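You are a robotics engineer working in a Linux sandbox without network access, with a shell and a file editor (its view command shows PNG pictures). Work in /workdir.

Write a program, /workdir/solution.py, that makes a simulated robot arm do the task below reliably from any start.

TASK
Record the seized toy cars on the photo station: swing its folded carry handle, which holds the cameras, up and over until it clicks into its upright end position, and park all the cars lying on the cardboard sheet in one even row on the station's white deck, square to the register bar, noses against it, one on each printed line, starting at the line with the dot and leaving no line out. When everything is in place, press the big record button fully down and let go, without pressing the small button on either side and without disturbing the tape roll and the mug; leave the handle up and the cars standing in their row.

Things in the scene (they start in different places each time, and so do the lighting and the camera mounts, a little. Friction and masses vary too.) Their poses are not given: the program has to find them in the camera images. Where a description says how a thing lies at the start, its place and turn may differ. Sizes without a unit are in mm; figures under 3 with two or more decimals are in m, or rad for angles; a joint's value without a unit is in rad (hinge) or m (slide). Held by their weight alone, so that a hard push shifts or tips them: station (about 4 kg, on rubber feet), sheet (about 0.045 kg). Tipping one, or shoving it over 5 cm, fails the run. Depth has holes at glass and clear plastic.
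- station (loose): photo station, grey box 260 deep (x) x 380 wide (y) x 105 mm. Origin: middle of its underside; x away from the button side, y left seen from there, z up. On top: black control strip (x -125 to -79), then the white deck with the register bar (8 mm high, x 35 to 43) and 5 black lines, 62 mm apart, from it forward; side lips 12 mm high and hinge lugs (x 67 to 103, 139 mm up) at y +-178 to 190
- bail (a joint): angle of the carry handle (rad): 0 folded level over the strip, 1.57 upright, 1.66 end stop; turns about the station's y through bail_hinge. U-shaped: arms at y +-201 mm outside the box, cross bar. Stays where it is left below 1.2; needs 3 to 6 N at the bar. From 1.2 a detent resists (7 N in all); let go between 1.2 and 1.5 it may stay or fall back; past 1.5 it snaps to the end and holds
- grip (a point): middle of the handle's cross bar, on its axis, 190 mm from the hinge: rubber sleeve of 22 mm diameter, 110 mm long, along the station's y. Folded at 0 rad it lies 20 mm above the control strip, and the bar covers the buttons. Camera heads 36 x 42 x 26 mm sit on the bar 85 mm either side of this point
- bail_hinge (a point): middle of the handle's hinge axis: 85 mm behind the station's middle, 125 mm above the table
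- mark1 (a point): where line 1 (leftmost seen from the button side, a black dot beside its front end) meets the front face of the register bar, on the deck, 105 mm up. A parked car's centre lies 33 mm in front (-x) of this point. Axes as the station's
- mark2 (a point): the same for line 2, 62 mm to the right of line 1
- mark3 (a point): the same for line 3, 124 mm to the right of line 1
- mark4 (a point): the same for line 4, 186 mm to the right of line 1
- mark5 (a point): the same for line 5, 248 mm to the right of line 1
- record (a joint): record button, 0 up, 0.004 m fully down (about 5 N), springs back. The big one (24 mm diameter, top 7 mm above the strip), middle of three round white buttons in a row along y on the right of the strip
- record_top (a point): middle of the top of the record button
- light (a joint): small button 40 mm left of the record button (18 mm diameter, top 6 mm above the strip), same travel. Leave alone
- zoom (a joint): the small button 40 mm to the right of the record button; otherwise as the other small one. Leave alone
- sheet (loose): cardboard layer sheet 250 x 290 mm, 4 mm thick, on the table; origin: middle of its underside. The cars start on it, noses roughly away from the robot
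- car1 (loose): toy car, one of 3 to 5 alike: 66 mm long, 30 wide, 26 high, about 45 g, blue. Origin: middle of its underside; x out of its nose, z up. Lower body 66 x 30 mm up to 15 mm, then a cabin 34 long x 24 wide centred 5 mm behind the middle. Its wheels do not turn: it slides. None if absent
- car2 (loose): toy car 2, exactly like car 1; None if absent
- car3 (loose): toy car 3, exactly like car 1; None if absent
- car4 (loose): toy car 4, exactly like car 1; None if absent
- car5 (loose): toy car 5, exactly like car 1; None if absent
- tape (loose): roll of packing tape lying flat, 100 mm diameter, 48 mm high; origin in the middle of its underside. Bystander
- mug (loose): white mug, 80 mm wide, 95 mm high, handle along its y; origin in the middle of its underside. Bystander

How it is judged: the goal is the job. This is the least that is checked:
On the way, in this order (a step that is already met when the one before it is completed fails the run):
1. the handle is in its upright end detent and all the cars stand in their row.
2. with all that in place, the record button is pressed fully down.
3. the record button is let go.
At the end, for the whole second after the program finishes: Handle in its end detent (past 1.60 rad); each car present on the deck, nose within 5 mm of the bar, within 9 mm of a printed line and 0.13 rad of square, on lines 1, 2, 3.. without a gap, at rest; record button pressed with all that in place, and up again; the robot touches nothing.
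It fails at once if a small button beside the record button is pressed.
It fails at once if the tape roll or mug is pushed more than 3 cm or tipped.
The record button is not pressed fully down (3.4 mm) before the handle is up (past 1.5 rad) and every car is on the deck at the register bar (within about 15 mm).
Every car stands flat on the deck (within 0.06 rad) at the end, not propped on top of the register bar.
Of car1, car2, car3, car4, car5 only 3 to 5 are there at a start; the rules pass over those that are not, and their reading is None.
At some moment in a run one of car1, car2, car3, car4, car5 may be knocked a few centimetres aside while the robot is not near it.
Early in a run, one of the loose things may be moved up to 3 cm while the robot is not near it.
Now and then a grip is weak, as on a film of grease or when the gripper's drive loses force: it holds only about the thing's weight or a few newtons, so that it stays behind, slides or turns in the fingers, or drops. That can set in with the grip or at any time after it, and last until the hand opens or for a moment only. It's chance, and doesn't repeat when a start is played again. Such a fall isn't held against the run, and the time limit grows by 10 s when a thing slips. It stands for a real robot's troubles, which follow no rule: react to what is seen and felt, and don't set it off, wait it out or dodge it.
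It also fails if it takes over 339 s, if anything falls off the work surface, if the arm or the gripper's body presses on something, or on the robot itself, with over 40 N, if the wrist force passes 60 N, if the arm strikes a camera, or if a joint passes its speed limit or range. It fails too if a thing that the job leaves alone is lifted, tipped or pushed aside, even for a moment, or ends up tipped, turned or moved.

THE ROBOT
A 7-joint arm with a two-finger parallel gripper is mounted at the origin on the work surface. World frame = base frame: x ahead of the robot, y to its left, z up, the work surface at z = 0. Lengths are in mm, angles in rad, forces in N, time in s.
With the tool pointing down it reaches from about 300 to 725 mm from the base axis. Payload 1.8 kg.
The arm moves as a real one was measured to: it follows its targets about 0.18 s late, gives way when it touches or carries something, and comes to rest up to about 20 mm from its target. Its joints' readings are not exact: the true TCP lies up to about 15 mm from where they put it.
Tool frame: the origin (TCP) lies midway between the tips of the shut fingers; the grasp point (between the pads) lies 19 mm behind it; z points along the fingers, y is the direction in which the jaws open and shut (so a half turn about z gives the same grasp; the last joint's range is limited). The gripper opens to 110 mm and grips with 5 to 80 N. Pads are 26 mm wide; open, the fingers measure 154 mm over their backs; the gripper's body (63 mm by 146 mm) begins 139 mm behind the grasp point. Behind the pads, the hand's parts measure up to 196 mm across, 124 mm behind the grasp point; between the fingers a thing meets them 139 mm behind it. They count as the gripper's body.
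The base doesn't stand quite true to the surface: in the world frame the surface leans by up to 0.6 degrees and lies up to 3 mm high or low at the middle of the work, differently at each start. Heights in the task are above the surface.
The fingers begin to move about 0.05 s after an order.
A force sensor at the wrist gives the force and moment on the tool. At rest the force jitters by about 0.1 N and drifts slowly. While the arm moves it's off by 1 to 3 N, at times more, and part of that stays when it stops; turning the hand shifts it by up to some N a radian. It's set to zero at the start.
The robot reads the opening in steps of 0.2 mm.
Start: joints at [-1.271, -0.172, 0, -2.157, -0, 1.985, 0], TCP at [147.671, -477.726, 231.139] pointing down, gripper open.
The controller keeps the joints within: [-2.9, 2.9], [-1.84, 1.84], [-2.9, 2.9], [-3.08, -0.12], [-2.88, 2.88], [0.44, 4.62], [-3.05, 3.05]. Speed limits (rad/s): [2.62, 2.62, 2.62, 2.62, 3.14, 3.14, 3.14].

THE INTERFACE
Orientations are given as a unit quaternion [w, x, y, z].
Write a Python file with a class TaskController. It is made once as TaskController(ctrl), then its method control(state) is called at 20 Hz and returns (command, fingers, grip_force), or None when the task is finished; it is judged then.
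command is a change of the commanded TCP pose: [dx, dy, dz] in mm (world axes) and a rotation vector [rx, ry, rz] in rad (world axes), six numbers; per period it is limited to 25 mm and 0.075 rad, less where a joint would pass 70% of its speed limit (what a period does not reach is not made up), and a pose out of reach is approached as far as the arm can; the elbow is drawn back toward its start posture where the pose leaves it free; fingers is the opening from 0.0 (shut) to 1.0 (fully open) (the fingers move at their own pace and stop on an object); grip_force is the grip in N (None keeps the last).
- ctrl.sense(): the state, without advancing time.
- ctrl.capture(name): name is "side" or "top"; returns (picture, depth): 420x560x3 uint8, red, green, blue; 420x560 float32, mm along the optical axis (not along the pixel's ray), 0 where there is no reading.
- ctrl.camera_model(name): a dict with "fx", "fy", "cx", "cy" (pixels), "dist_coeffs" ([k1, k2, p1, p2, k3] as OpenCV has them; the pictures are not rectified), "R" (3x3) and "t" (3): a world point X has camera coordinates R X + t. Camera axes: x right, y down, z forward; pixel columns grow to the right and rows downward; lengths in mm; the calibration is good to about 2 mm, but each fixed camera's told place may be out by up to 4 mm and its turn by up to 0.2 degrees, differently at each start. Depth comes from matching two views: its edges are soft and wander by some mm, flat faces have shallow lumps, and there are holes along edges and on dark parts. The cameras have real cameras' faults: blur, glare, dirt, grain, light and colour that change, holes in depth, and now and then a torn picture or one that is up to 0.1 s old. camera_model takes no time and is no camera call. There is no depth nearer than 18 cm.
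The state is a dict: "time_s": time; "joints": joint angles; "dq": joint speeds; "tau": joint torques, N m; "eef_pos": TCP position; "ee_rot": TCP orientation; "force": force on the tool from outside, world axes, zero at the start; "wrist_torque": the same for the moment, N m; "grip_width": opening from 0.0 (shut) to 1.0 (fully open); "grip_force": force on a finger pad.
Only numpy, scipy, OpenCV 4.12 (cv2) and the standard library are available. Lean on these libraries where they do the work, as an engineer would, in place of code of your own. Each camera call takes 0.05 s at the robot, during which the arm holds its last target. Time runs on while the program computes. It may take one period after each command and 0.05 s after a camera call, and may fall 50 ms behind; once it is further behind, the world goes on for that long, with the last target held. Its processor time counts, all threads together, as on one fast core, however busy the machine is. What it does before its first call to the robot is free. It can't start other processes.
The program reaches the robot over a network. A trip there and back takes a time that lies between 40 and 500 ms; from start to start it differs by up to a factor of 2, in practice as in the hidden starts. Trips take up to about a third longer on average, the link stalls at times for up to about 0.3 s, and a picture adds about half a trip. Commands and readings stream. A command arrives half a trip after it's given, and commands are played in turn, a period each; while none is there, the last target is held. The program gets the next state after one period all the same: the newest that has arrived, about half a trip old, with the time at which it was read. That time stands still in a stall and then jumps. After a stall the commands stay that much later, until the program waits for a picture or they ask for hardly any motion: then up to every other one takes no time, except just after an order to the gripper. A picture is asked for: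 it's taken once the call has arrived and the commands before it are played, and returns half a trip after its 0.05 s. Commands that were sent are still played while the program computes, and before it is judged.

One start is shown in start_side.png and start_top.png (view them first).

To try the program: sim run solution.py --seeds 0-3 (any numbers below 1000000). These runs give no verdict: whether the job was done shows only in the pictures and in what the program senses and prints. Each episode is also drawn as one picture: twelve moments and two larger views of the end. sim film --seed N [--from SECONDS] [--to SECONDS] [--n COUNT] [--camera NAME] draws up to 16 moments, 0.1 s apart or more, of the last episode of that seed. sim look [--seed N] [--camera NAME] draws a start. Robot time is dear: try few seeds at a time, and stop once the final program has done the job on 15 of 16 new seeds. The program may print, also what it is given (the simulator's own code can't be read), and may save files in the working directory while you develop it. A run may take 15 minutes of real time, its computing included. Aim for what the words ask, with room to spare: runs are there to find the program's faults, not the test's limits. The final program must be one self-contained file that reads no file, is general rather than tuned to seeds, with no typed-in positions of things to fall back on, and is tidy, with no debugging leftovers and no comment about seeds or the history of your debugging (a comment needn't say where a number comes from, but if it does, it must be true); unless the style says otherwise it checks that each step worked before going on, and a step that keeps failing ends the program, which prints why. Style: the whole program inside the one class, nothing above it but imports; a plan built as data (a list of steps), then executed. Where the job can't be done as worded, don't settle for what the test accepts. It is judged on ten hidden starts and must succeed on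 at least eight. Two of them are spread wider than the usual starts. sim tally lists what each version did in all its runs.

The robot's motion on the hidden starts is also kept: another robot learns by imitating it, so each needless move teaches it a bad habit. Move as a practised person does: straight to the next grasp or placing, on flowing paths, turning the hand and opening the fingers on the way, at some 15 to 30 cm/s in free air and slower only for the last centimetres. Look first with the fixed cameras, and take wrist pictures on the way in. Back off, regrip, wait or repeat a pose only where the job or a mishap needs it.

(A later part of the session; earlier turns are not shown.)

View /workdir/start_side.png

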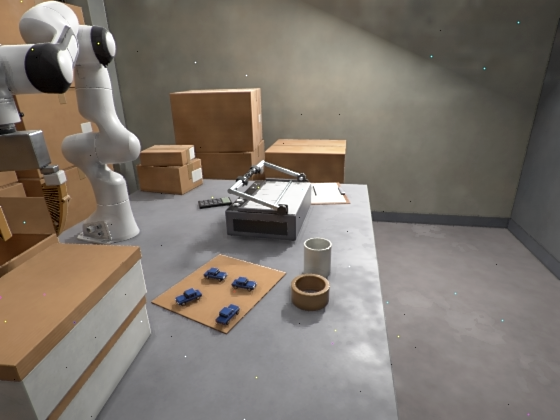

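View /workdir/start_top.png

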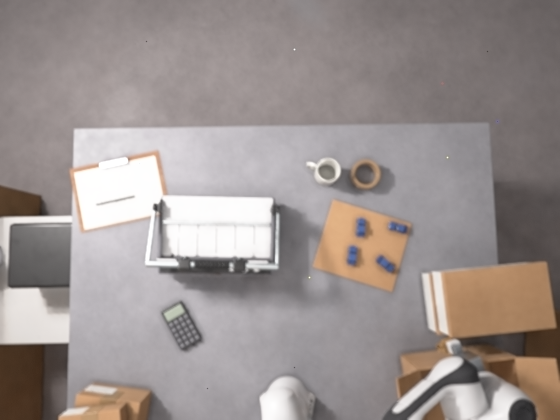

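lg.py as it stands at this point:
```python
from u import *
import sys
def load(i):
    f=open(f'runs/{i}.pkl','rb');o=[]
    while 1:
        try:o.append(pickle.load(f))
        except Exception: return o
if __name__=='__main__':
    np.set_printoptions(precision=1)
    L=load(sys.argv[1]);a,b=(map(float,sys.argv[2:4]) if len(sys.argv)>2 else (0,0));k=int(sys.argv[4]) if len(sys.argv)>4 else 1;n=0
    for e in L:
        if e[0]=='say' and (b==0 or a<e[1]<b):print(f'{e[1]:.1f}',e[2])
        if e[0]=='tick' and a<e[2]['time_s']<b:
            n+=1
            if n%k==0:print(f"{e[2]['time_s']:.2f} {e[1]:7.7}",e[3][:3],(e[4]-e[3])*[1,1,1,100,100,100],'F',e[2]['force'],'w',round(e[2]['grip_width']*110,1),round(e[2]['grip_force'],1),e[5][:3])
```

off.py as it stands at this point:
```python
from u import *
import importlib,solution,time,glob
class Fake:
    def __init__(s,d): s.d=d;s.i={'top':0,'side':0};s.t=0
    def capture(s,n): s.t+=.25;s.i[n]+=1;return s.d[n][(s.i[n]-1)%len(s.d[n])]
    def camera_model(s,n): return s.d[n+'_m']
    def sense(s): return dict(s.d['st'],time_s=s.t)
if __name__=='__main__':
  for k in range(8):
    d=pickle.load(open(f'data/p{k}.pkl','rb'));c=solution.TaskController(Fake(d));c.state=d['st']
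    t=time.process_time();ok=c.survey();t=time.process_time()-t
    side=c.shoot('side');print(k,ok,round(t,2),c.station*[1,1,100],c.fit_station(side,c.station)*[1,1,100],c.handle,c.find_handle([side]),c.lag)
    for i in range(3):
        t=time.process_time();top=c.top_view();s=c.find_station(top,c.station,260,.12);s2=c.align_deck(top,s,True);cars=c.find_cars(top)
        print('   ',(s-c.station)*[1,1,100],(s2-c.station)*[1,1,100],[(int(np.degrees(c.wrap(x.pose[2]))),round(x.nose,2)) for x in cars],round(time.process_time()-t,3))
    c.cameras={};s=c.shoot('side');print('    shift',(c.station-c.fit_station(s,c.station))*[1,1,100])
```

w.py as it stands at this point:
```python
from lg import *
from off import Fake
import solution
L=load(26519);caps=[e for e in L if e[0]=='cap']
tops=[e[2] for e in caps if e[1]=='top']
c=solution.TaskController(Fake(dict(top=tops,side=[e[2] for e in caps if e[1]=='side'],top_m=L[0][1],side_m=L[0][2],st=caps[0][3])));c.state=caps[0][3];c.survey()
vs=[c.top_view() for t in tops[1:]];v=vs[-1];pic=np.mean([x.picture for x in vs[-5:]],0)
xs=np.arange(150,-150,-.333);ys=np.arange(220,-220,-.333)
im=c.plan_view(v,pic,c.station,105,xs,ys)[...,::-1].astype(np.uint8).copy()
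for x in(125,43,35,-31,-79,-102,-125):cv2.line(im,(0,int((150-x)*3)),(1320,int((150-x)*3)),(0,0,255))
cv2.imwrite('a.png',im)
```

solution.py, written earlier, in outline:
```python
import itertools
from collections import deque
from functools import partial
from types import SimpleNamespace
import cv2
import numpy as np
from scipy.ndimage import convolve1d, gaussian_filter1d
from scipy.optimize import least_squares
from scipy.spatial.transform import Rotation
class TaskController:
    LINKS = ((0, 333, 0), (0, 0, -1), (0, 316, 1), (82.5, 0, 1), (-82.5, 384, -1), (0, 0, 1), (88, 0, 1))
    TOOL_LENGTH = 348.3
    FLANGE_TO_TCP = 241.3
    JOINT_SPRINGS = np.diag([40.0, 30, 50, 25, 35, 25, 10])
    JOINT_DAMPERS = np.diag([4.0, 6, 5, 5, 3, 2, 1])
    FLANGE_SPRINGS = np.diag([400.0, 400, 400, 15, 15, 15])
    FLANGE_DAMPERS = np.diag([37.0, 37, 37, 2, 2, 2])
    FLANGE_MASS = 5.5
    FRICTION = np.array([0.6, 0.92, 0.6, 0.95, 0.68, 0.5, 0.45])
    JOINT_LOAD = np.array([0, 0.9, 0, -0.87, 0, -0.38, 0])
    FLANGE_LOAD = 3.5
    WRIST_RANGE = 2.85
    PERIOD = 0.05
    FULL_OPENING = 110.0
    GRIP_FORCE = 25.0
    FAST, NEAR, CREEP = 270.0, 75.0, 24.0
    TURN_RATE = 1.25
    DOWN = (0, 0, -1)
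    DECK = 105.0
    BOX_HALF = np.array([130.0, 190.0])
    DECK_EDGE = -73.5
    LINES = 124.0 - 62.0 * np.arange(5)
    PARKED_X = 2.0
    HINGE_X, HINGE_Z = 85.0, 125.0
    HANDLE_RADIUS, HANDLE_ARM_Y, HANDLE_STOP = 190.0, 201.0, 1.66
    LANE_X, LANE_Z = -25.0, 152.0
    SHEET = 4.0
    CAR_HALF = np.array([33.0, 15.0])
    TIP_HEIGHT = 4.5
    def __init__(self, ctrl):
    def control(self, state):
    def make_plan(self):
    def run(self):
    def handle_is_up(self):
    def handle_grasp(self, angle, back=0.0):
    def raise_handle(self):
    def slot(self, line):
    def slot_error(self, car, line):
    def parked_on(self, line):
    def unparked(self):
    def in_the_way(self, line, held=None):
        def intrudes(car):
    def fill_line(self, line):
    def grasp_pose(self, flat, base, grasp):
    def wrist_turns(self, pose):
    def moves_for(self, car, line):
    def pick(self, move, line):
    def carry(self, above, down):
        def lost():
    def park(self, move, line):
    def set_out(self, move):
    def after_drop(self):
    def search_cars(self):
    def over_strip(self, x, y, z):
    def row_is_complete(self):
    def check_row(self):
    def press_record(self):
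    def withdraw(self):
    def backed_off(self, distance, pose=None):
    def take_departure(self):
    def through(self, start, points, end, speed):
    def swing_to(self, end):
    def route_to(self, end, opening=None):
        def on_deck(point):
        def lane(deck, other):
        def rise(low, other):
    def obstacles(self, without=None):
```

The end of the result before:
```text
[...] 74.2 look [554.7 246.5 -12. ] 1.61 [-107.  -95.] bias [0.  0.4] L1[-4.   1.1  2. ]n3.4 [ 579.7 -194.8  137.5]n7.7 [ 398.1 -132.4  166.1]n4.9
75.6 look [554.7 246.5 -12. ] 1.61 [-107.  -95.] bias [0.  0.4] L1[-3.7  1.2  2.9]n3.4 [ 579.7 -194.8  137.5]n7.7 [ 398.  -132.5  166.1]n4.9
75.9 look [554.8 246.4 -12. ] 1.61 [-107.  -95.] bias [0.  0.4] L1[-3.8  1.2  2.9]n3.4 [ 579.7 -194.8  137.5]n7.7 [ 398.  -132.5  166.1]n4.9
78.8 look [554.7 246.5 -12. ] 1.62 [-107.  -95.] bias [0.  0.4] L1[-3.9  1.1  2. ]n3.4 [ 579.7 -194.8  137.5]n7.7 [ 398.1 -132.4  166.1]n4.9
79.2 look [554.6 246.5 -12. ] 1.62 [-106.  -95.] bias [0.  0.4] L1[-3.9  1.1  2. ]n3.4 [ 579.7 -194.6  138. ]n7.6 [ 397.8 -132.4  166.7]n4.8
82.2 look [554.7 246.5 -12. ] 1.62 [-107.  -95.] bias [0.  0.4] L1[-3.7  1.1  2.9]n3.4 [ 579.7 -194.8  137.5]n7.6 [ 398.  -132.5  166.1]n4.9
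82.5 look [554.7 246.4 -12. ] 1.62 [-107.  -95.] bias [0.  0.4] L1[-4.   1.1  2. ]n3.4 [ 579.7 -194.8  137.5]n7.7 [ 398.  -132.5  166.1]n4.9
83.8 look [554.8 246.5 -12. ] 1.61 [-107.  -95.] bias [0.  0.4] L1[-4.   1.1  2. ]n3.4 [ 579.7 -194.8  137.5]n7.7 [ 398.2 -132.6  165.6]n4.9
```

```bash
cd /workdir; cat > w.py <<'E'
from lg import *
from off import Fake
import solution
def replay(i):
    L=load(i);caps=[e for e in L if e[0]=='cap']
    tops=[e[2] for e in caps if e[1]=='top']
    c=solution.TaskController(Fake(dict(top=tops,side=[e[2] for e in caps if e[1]=='side'],top_m=L[0][1],side_m=L[0][2],st=caps[0][3])));c.state=caps[0][3];c.survey()
    c.ctrl.i['top']=0
    return c,[(e[3]['time_s'],c.top_view()) for e in caps if e[1]=='top']
if __name__=='__main__':
    c,vs=replay(sys.argv[1]);ts=list(map(float,sys.argv[2:]));o=[]
    for t in ts:
        t,v=min(vs,key=lambda x:abs(x[0]-t));s=np.s_[170:330,120:410]
        o.append(np.hstack([up(v.picture[s][...,::-1].astype(np.uint8),3),upn(col(np.where(v.hidden,np.nan,v.blue),-.1,.25)[s],3)]))
    cv2.imwrite('a.png',np.vstack(o))
E
python3 w.py 26519 17.7 44.4 55; python3 lg.py 26519 15.1 18; python3 lg.py 26519 21.5 24
```

View /workdir/a.png

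```text
15.12 move    [580.  -94.5  52.1] [ 1.9  0.4 -2.2 -0.2  0.1  0.2] F [-0.3  0.2  0.1] w 54.0 0.0 [0.2 1.8 1.6]
15.18 move    [580.  -94.5  52. ] [ 1.9  0.5 -2.1 -0.3  0.1  0.2] F [-0.2  0.2  0.3] w 54.0 0.0 [0.1 1.8 1.7]
15.22 move    [580.1 -94.6  51.7] [ 1.9  0.6 -1.8 -0.3  0.1  0.2] F [-0.3  0.2  0.3] w 54.0 0.0 [0.  1.8 1.8]
15.28 move    [580.1 -94.8  51.1] [ 1.8  0.8 -1.2 -0.3  0.2  0.2] F [-0.2  0.   0.1] w 54.0 0.0 [-0.1  1.8  1.9]
15.32 move    [580.3 -95.   50. ] [ 1.7  1.1 -0.1 -0.3  0.3  0.1] F [-0.3  0.1  0.1] w 54.0 0.0 [-0.1  1.7  2. ]
15.38 move    [580.4 -95.4  48.5] [ 1.5  1.5  1.4 -0.3  0.5  0. ] F [-0.1  0.   0.1] w 54.0 0.0 [-0.2  1.7  2.1]
15.43 move    [580.6 -95.8  46.4] [ 1.3  2.   3.4 -0.3  0.6 -0.1] F [-0.1  0.1  0.2] w 54.0 0.0 [-0.3  1.7  2.1]
15.47 move    [580.7 -96.2  43.8] [ 1.1  2.4  5.9 -0.3  0.8 -0.2] F [-0.2  0.1  0. ] w 54.0 0.0 [-0.4  1.6  2.2]
15.53 move    [580.9 -96.6  40.8] [ 0.8  2.8  8.8 -0.2  1.  -0.3] F [-0.4  0.1  0. ] w 54.0 0.0 [-0.4  1.6  2.2]
15.57 move    [581.1 -97.   37.5] [ 0.6  3.  12.  -0.2  1.1 -0.4] F [-0.3 -0.1  0.3] w 54.0 0.0 [-0.5  1.5  2.2]
15.62 move    [581.2 -97.2  33.9] [ 0.4  3.1 15.4 -0.2  1.2 -0.5] F [0.2 0.3 0.2] w 54.0 0.0 [-0.5  1.5  2.2]
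15.68 move    [581.2 -97.4  30.2] [ 0.3  2.9 18.7 -0.2  1.2 -0.5] F [0.6 0.  0.5] w 54.0 0.0 [-0.6  1.5  2.2]
15.72 move    [581.3 -97.4  26.5] [ 0.1  2.7 21.4 -0.1  1.1 -0.4] F [0.5 0.1 0.6] w 54.0 0.0 [-0.6  1.4  2.2]
15.78 move    [581.3 -97.5  22.9] [-0.2  2.3 23.5 -0.1  1.  -0.3] F [0.1 0.3 0.2] w 54.0 0.0 [-0.6  1.4  2.3]
15.82 move    [581.3 -97.5  19.6] [-0.8  2.1 25.  -0.1  0.8 -0.1] F [-0.   0.2  0.3] w 54.0 0.0 [-0.6  1.4  2.3]
15.88 move    [581.3 -97.5  16.6] [-1.3  1.8 25.7 -0.1  0.7  0. ] F [-0.   0.1  0.3] w 54.0 0.0 [-0.6  1.4  2.3]
15.93 move    [581.3 -97.5  14. ] [-1.7  1.7 25.6 -0.1  0.5  0.1] F [ 0.1  0.3 -0.3] w 54.0 0.0 [-0.5  1.3  2.3]
15.97 move    [581.3 -97.5  12. ] [-1.9  1.5 24.7 -0.1  0.3  0.3] F [-0.3  0.5  0.1] w 54.0 0.0 [-0.5  1.3  2.3]
16.02 move    [581.3 -97.5  10.5] [-2.   1.4 22.9 -0.1  0.2  0.4] F [-0.1 -0.5  0.4] w 54.0 0.0 [-0.4  1.2  2.3]
16.07 move    [581.3 -97.5   9.5] [-2.1  1.4 20.4 -0.1  0.1  0.4] F [ 0.1 -0.1  0.4] w 54.0 0.0 [-0.3  1.2  2.3]
16.12 move    [581.3 -97.5   8.9] [-2.1  1.3 17.5 -0.1  0.1  0.4] F [ 0.1  0.1 -0.3] w 54.0 0.0 [-0.2  1.1  2.3]
16.18 move    [581.3 -97.5   8.6] [-2.1  1.2 14.3 -0.1  0.   0.4] F [-0.4  0.1  0.1] w 54.0 0.0 [-0.1  1.1  2.3]
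16.23 move    [581.3 -97.5   8.5] [-2.   1.2 11.2 -0.1  0.   0.4] F [ 0.1 -0.  -0.4] w 54.0 0.0 [-0.1  1.   2.3]
16.27 move    [581.3 -97.5   8.5] [-1.8  1.1  8.4 -0.1 -0.   0.4] F [-0.1 -0.2 -0.4] w 54.0 0.0 [0.  1.  2.3]
16.32 settle  [581.3 -97.5   8.5] [-1.7  1.   6.1 -0.1 -0.   0.4] F [ 0.   0.  -0.2] w 54.0 0.0 [0.1 1.  2.3]
16.38 settle  [581.3 -97.5   8.5] [-1.6  1.   4.3 -0.  -0.   0.4] F [-0.5 -0.4 -0.5] w 54.0 0.0 [0.1 0.9 2.3]
16.43 settle  [581.3 -97.5   8.5] [-1.6  1.   3.   0.  -0.   0.3] F [-0.4 -0.2 -0.2] w 54.0 0.0 [0.2 0.9 2.3]
16.48 settle  [581.3 -97.5   8.5] [-1.7  1.   2.3  0.1 -0.   0.3] F [-0.1  0.3 -0.3] w 54.0 0.0 [0.3 0.8 2.3]
16.52 settle  [581.3 -97.5   8.5] [-1.8  1.   1.9  0.1 -0.   0.3] F [-0.1  0.4 -0. ] w 54.0 0.0 [0.3 0.8 2.3]
16.57 settle  [581.3 -97.5   8.5] [-1.8  0.9  1.8  0.1  0.   0.3] F [-0.   0.2  0.2] w 54.0 0.0 [0.4 0.8 2.3]
16.62 settle  [581.3 -97.5   8.5] [-1.9  0.9  1.8  0.1  0.   0.2] F [-0.2  0.2 -0.2] w 54.0 0.0 [0.5 0.7 2.2]
16.68 settle  [581.3 -97.5   8.5] [-1.9  0.8  1.7  0.1  0.   0.2] F [-0.1  0.3  0.3] w 54.0 0.0 [0.6 0.7 2.1]
16.73 settle  [581.3 -97.5   8.5] [-2.   0.8  1.6  0.1  0.   0.2] F [-0.1  0.3 -0.1] w 54.0 0.0 [0.7 0.7 2.1]
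16.77 settle  [581.3 -97.5   8.5] [-2.1  0.8  1.6  0.1  0.   0.2] F [-0.2  0.2  0.1] w 54.0 0.0 [0.7 0.6 2. ]
16.82 settle  [581.3 -97.5   8.5] [-2.1  0.7  1.5  0.1  0.   0.2] F [-0.   0.2  0.2] w 54.0 0.0 [0.8 0.6 2. ]
16.88 settle  [581.3 -97.5   8.5] [-2.2  0.7  1.4  0.1  0.   0.2] F [-0.1  0.3 -0.1] w 54.0 0.0 [0.9 0.6 1.9]
16.93 settle  [581.3 -97.5   8.5] [-2.2  0.7  1.4  0.1  0.   0.1] F [0.1 0.1 0.1] w 54.0 0.0 [1.  0.5 1.8]
16.98 settle  [581.3 -97.5   8.5] [-2.3  0.7  1.3  0.1  0.   0.1] F [-0.2  0.1 -0. ] w 54.0 0.0 [1.1 0.5 1.8]
17.02 settle  [581.3 -97.5   8.5] [-2.3  0.7  1.3  0.1  0.   0.1] F [-0.2  0.   0.2] w 54.0 0.0 [1.2 0.5 1.7]
17.07 settle  [581.3 -97.5   8.5] [-2.3  0.7  1.2  0.1  0.1  0.1] F [-0.2  0.3  0.1] w 54.0 0.0 [1.3 0.5 1.7]
17.12 settle  [581.3 -97.5   8.5] [-2.4  0.7  1.2  0.1  0.1  0.1] F [-0.1  0.1  0.2] w 54.0 0.0 [1.4 0.4 1.6]
17.18 settle  [581.3 -97.5   8.5] [-2.4  0.7  1.1  0.1  0.1  0.1] F [-0.1  0.2  0.2] w 54.0 0.0 [1.5 0.4 1.6]
17.23 settle  [581.3 -97.5   8.5] [-2.4  0.7  1.1  0.1  0.1  0.1] F [-0.1 -0.   0.1] w 54.0 0.0 [1.6 0.4 1.6]
17.27 settle  [581.3 -97.5   8.5] [-2.5  0.7  1.   0.1  0.1  0.1] F [-0.1  0.2  0. ] w 54.0 0.0 [1.7 0.3 1.5]
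17.32 hold    [581.3 -97.5   8.5] [-2.5  0.7  1.   0.1  0.1  0. ] F [-0.2  0.1 -0.2] w 54.0 0.0 [1.7 0.3 1.5]
17.38 hold    [581.3 -97.5   8.5] [-2.5  0.7  0.9  0.1  0.1  0. ] F [-0.1  0.  -0. ] w 54.0 0.0 [1.7 0.3 1.5]
17.7 look [555.1 246.4 -12. ] 1.61 [-107.  -94.] bias [0. 0.] [ 471.3 -264.   352.8]n3.6 [581.3 -97.5 305.8]n2.8 [ 580.2 -194.9  139.2]n3.9 [ 472.6 -143.1  165.2]n2.9 [468.4 -47.7   6.8]n2.5
17.43 hold    [581.3 -97.5   8.5] [-2.5  0.7  0.9  0.1  0.1  0. ] F [-0.2  0.  -0. ] w 54.0 0.0 [1.7 0.3 1.5]
17.83 hold    [581.3 -97.5   8.5] [-2.4  0.6  0.7  0.1  0.1  0. ] F [-0.9  0.3  2.5] w 27.6 25.0 [1.7 0.3 1.5]
17.9 closed 27.6 25.017982206811666 [-2.4  0.6  0.7  0.1  0.1  0. ] [-0.9  0.2  2.7]
17.88 move    [581.3 -97.5   8.5] [-2.4  0.6  0.7  0.1  0.1  0. ] F [-0.9  0.2  2.7] w 27.6 25.0 [1.8 0.3 1.5]
17.93 move    [581.3 -97.5   8.6] [-2.4  0.6  0.7  0.1  0.   0. ] F [-0.8  0.3  2.8] w 27.6 25.0 [1.9 0.3 1.5]
17.98 move    [581.3 -97.5   8.8] [-2.4  0.6  0.4  0.1  0.   0. ] F [-0.9  0.2  2.6] w 27.6 25.0 [2.  0.3 1.4]
21.53 settle  [565.  370.1 112.5] [ 3.  -0.7  1.5 -0.2 -0.2 -0.2] F [-0.9  0.2 -0.3] w 27.6 25.0 [1.4 0.8 1.1]
21.58 settle  [565.  370.1 112.5] [ 3.  -0.5  1.4 -0.2 -0.2 -0.2] F [-0.8  0.1 -0.6] w 27.6 25.0 [1.3 0.8 1.1]
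21.63 settle  [565.  370.1 112.5] [ 3.  -0.5  1.3 -0.2 -0.3 -0.2] F [-0.6 -0.  -0.5] w 27.6 25.0 [1.1 0.8 1.1]
21.68 settle  [565.  370.1 112.5] [ 3.  -0.4  1.1 -0.2 -0.3 -0.2] F [-0.5  0.2 -0.7] w 27.6 25.0 [1.  0.9 1. ]
21.73 settle  [565.  370.1 112.5] [ 3.  -0.3  1.  -0.2 -0.3 -0.2] F [-0.6  0.1 -0.4] w 27.6 25.0 [0.9 0.9 1. ]
21.78 settle  [565.  370.1 112.5] [ 3.  -0.3  0.9 -0.2 -0.3 -0.2] F [-0.4  0.1 -0.4] w 27.6 25.0 [0.8 0.9 1. ]
21.83 settle  [565.  370.1 112.5] [ 3.  -0.2  0.8 -0.2 -0.3 -0.2] F [-0.4  0.2 -0.4] w 27.6 25.0 [0.7 0.9 0.9]
21.88 settle  [565.  370.1 112.5] [ 3.  -0.2  0.7 -0.1 -0.3 -0.2] F [-0.6 -0.  -0.1] w 27.6 25.0 [0.5 0.9 0.9]
21.93 settle  [565.  370.1 112.5] [ 3.  -0.1  0.5 -0.1 -0.2 -0.2] F [-0.5  0.  -0.1] w 27.6 25.0 [0.4 0.9 0.9]
21.98 settle  [565.  370.1 112.5] [ 3.  -0.1  0.4 -0.1 -0.2 -0.2] F [-0.6  0.  -0.3] w 27.6 25.0 [0.3 0.9 0.9]
22.03 settle  [565.  370.1 112.5] [ 3.  -0.   0.3 -0.1 -0.2 -0.2] F [-0.5  0.1 -0.2] w 27.6 25.0 [0.2 0.9 0.9]
22.08 settle  [565.  370.1 112.5] [ 3.   0.   0.2 -0.1 -0.2 -0.1] F [-0.5 -0.1 -0.2] w 27.6 25.0 [0.1 0.9 0.9]
22.13 settle  [565.  370.1 112.5] [ 2.9  0.1  0.1 -0.1 -0.2 -0.1] F [-0.6 -0.  -0.3] w 27.6 25.0 [-0.1  0.9  0.8]
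22.18 settle  [565.  370.1 112.5] [ 2.9  0.2  0.  -0.1 -0.2 -0.1] F [-0.6  0.1 -0.6] w 27.6 25.0 [-0.2  0.9  0.8]
22.23 settle  [565.  370.1 112.5] [ 2.8  0.3 -0.  -0.1 -0.2 -0.1] F [-0.8  0.  -0.2] w 27.6 25.0 [-0.3  0.9  0.8]
22.28 settle  [565.  370.1 112.5] [ 2.8  0.3 -0.1 -0.1 -0.2 -0.1] F [-0.5 -0.  -0.4] w 27.6 25.0 [-0.4  0.9  0.9]
22.33 settle  [565.  370.1 112.5] [ 2.8  0.4 -0.2 -0.1 -0.1 -0.1] F [-0.5  0.1 -0.2] w 27.6 25.0 [-0.5  0.9  0.9]
22.38 feel    [565.4 370.1 112.4] [ 2.3  0.5 -0.2 -0.1 -0.1 -0.1] F [-0.5 -0.  -0.3] w 27.6 25.0 [-0.5  0.9  0.9]
22.43 feel    [566.2 370.  112.3] [ 1.5  0.7 -0.1 -0.1 -0.1 -0.1] F [-0.4  0.2 -0.1] w 27.6 25.0 [-0.5  0.9  0.9]
22.48 feel    [567.4 369.8 112. ] [ 0.2  0.9  0.  -0.1 -0.1 -0.1] F [-0.6 -0.2 -0.2] w 27.6 25.0 [-0.5  0.9  0.9]
22.53 feel    [568.6 369.7 111.8] [-1.   1.1  0.2 -0.1 -0.1 -0.1] F [-0.5  0.1 -0.3] w 27.6 25.0 [-0.5  0.9  0.9]
22.58 feel    [569.8 369.6 111.5] [-2.2  1.3  0.4 -0.1 -0.1 -0.1] F [-0.5  0.  -0.4] w 27.6 25.0 [-0.5  0.9  0.9]
22.63 feel    [570.9 369.4 111.3] [-3.4  1.4  0.5 -0.1 -0.1 -0.1] F [-0.6 -0.1 -0.4] w 27.6 25.0 [-0.5  0.9  0.9]
22.68 feel    [572.1 369.3 111.1] [-4.6  1.5  0.7 -0.1 -0.1 -0.1] F [-0.6  0.1 -0.3] w 27.6 25.0 [-0.5  0.9  0.9]
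22.73 feel    [573.3 369.1 110.8] [-5.6  1.4  0.9 -0.1 -0.1 -0.1] F [-0.9  0.3 -0.1] w 27.6 25.0 [-0.5  0.9  0.9]
22.78 feel    [574.5 369.  110.6] [-6.5  1.   1.  -0.1 -0.1 -0.1] F [-1.   0.2 -0.2] w 27.6 25.0 [-0.5  0.9  0.9]
22.83 feel    [575.7 368.8 110.3] [-7.6  1.   1.2 -0.  -0.  -0.1] F [-1.4  0.3 -0.1] w 27.6 25.0 [-0.5  0.9  0.9]
22.88 feel    [576.9 368.7 110.1] [-8.8  1.1  1.3 -0.   0.1 -0. ] F [-1.6  0.4 -0.1] w 27.6 25.0 [-0.5  0.9  0.9]
22.93 feel    [578.1 368.5 109.9] [-10.    1.1   1.5   0.    0.1   0. ] F [-2.   0.7 -0.1] w 27.6 25.0 [-0.5  0.9  0.9]
22.98 feel    [579.3 368.4 109.6] [-11.2   1.1   1.7   0.1   0.2   0. ] F [-2.3  0.3 -0.1] w 27.6 25.0 [-0.5  0.9  0.9]
23.03 feel    [580.5 368.3 109.4] [-12.4   1.2   1.8   0.1   0.3  -0. ] F [-2.7  0.4  0.2] w 27.6 25.0 [-0.5  0.9  0.9]
23.08 feel    [581.7 368.1 109.1] [-13.5   1.2   1.9   0.1   0.5  -0. ] F [-3.1  0.4  0.3] w 27.6 25.0 [-0.5  0.9  0.9]
23.13 feel    [582.9 368.  108.9] [-14.7   1.3   2.    0.1   0.6  -0.1] F [-3.2  0.4  0.5] w 27.6 25.0 [-0.5  0.9  0.9]
23.2 feel [ 1.  -0.1  0. ] True [ -1.8 123.5 110.8] [-4.2  0.3  1.3] 27.6
23.18 feel    [582.9 368.  108.5] [-14.7   1.3   2.3   0.1   0.8  -0.1] F [-4.2  0.3  1.3] w 27.6 25.0 [-0.5  0.9  0.9]
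23.23 feel    [582.9 368.  107.7] [-14.7   1.3   3.2   0.1   1.   -0.2] F [-4.2  0.4  1.1] w 27.6 25.0 [-0.5  0.9  0.9]
23.3 feel [ 0  0 -1] True [ -1.7 123.5 110.9] [-4.7  0.2  1.3] 27.6
23.28 hold    [582.9 368.  107.7] [-14.7   1.2   3.2   0.1   1.2  -0.2] F [-4.7  0.2  1.3] w 27.6 25.0 [-0.5  0.9  0.9]
23.33 hold    [568.2 369.2 111. ] [0. 0. 0. 0. 0. 0.] F [-5.   0.5  1.5] w 27.6 25.0 [-0.5  0.9  0.9]
23.38 hold    [568.2 369.2 111. ] [ 0.  -0.   0.  -0.   0.2 -0. ] F [-5.4  0.3  1.6] w 27.6 25.0 [-0.5  0.9  0.9]
23.8 look [555.  246.6 -11.7] 1.61 [-107.  -94.] bias [0. 0.] [ 580.8 -194.5  140.6]n4.9 [ 473.  -142.9  164.6]n3.7 [ 471.6 -263.4  353.5]n4.0 [467.7 -47.6   6.7]n2.7
23.8 pick [467.7 -47.6   8.5   6.7   0.    0. ] (0, 0, 0) 54 True 34.3
23.43 move    [568.2 369.2 111. ] [ 0.  -0.  -0.1 -0.   0.4 -0.1] F [-5.7  0.4  2. ] w 27.6 25.0 [-0.7  0.9  0.9]
23.80 move    [568.2 369.2 111. ] [ 3.2 -1.1 -0.3 -0.1 -0.1 -0.2] F [-0.2  0.1  0.1] w 46.0 0.1 [-0.8  1.   0.9]
23.85 move    [568.2 369.2 111.2] [ 2.8 -0.5 -0.5 -0.  -0.1 -0.2] F [-0.4  0.1  0.4] w 46.0 0.0 [-0.9  1.   0.9]
23.90 move    [568.1 369.2 111.8] [ 2.6 -0.  -1.1  0.  -0.1 -0.2] F [-0.5  0.1  0.1] w 46.0 0.1 [-1.   1.   0.9]
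23.95 move    [567.9 369.2 112.9] [ 2.6  0.3 -2.3  0.1 -0.1 -0.2] F [-0.2 -0.   0.1] w 46.0 0.1 [-1.1  1.   0.9]
```

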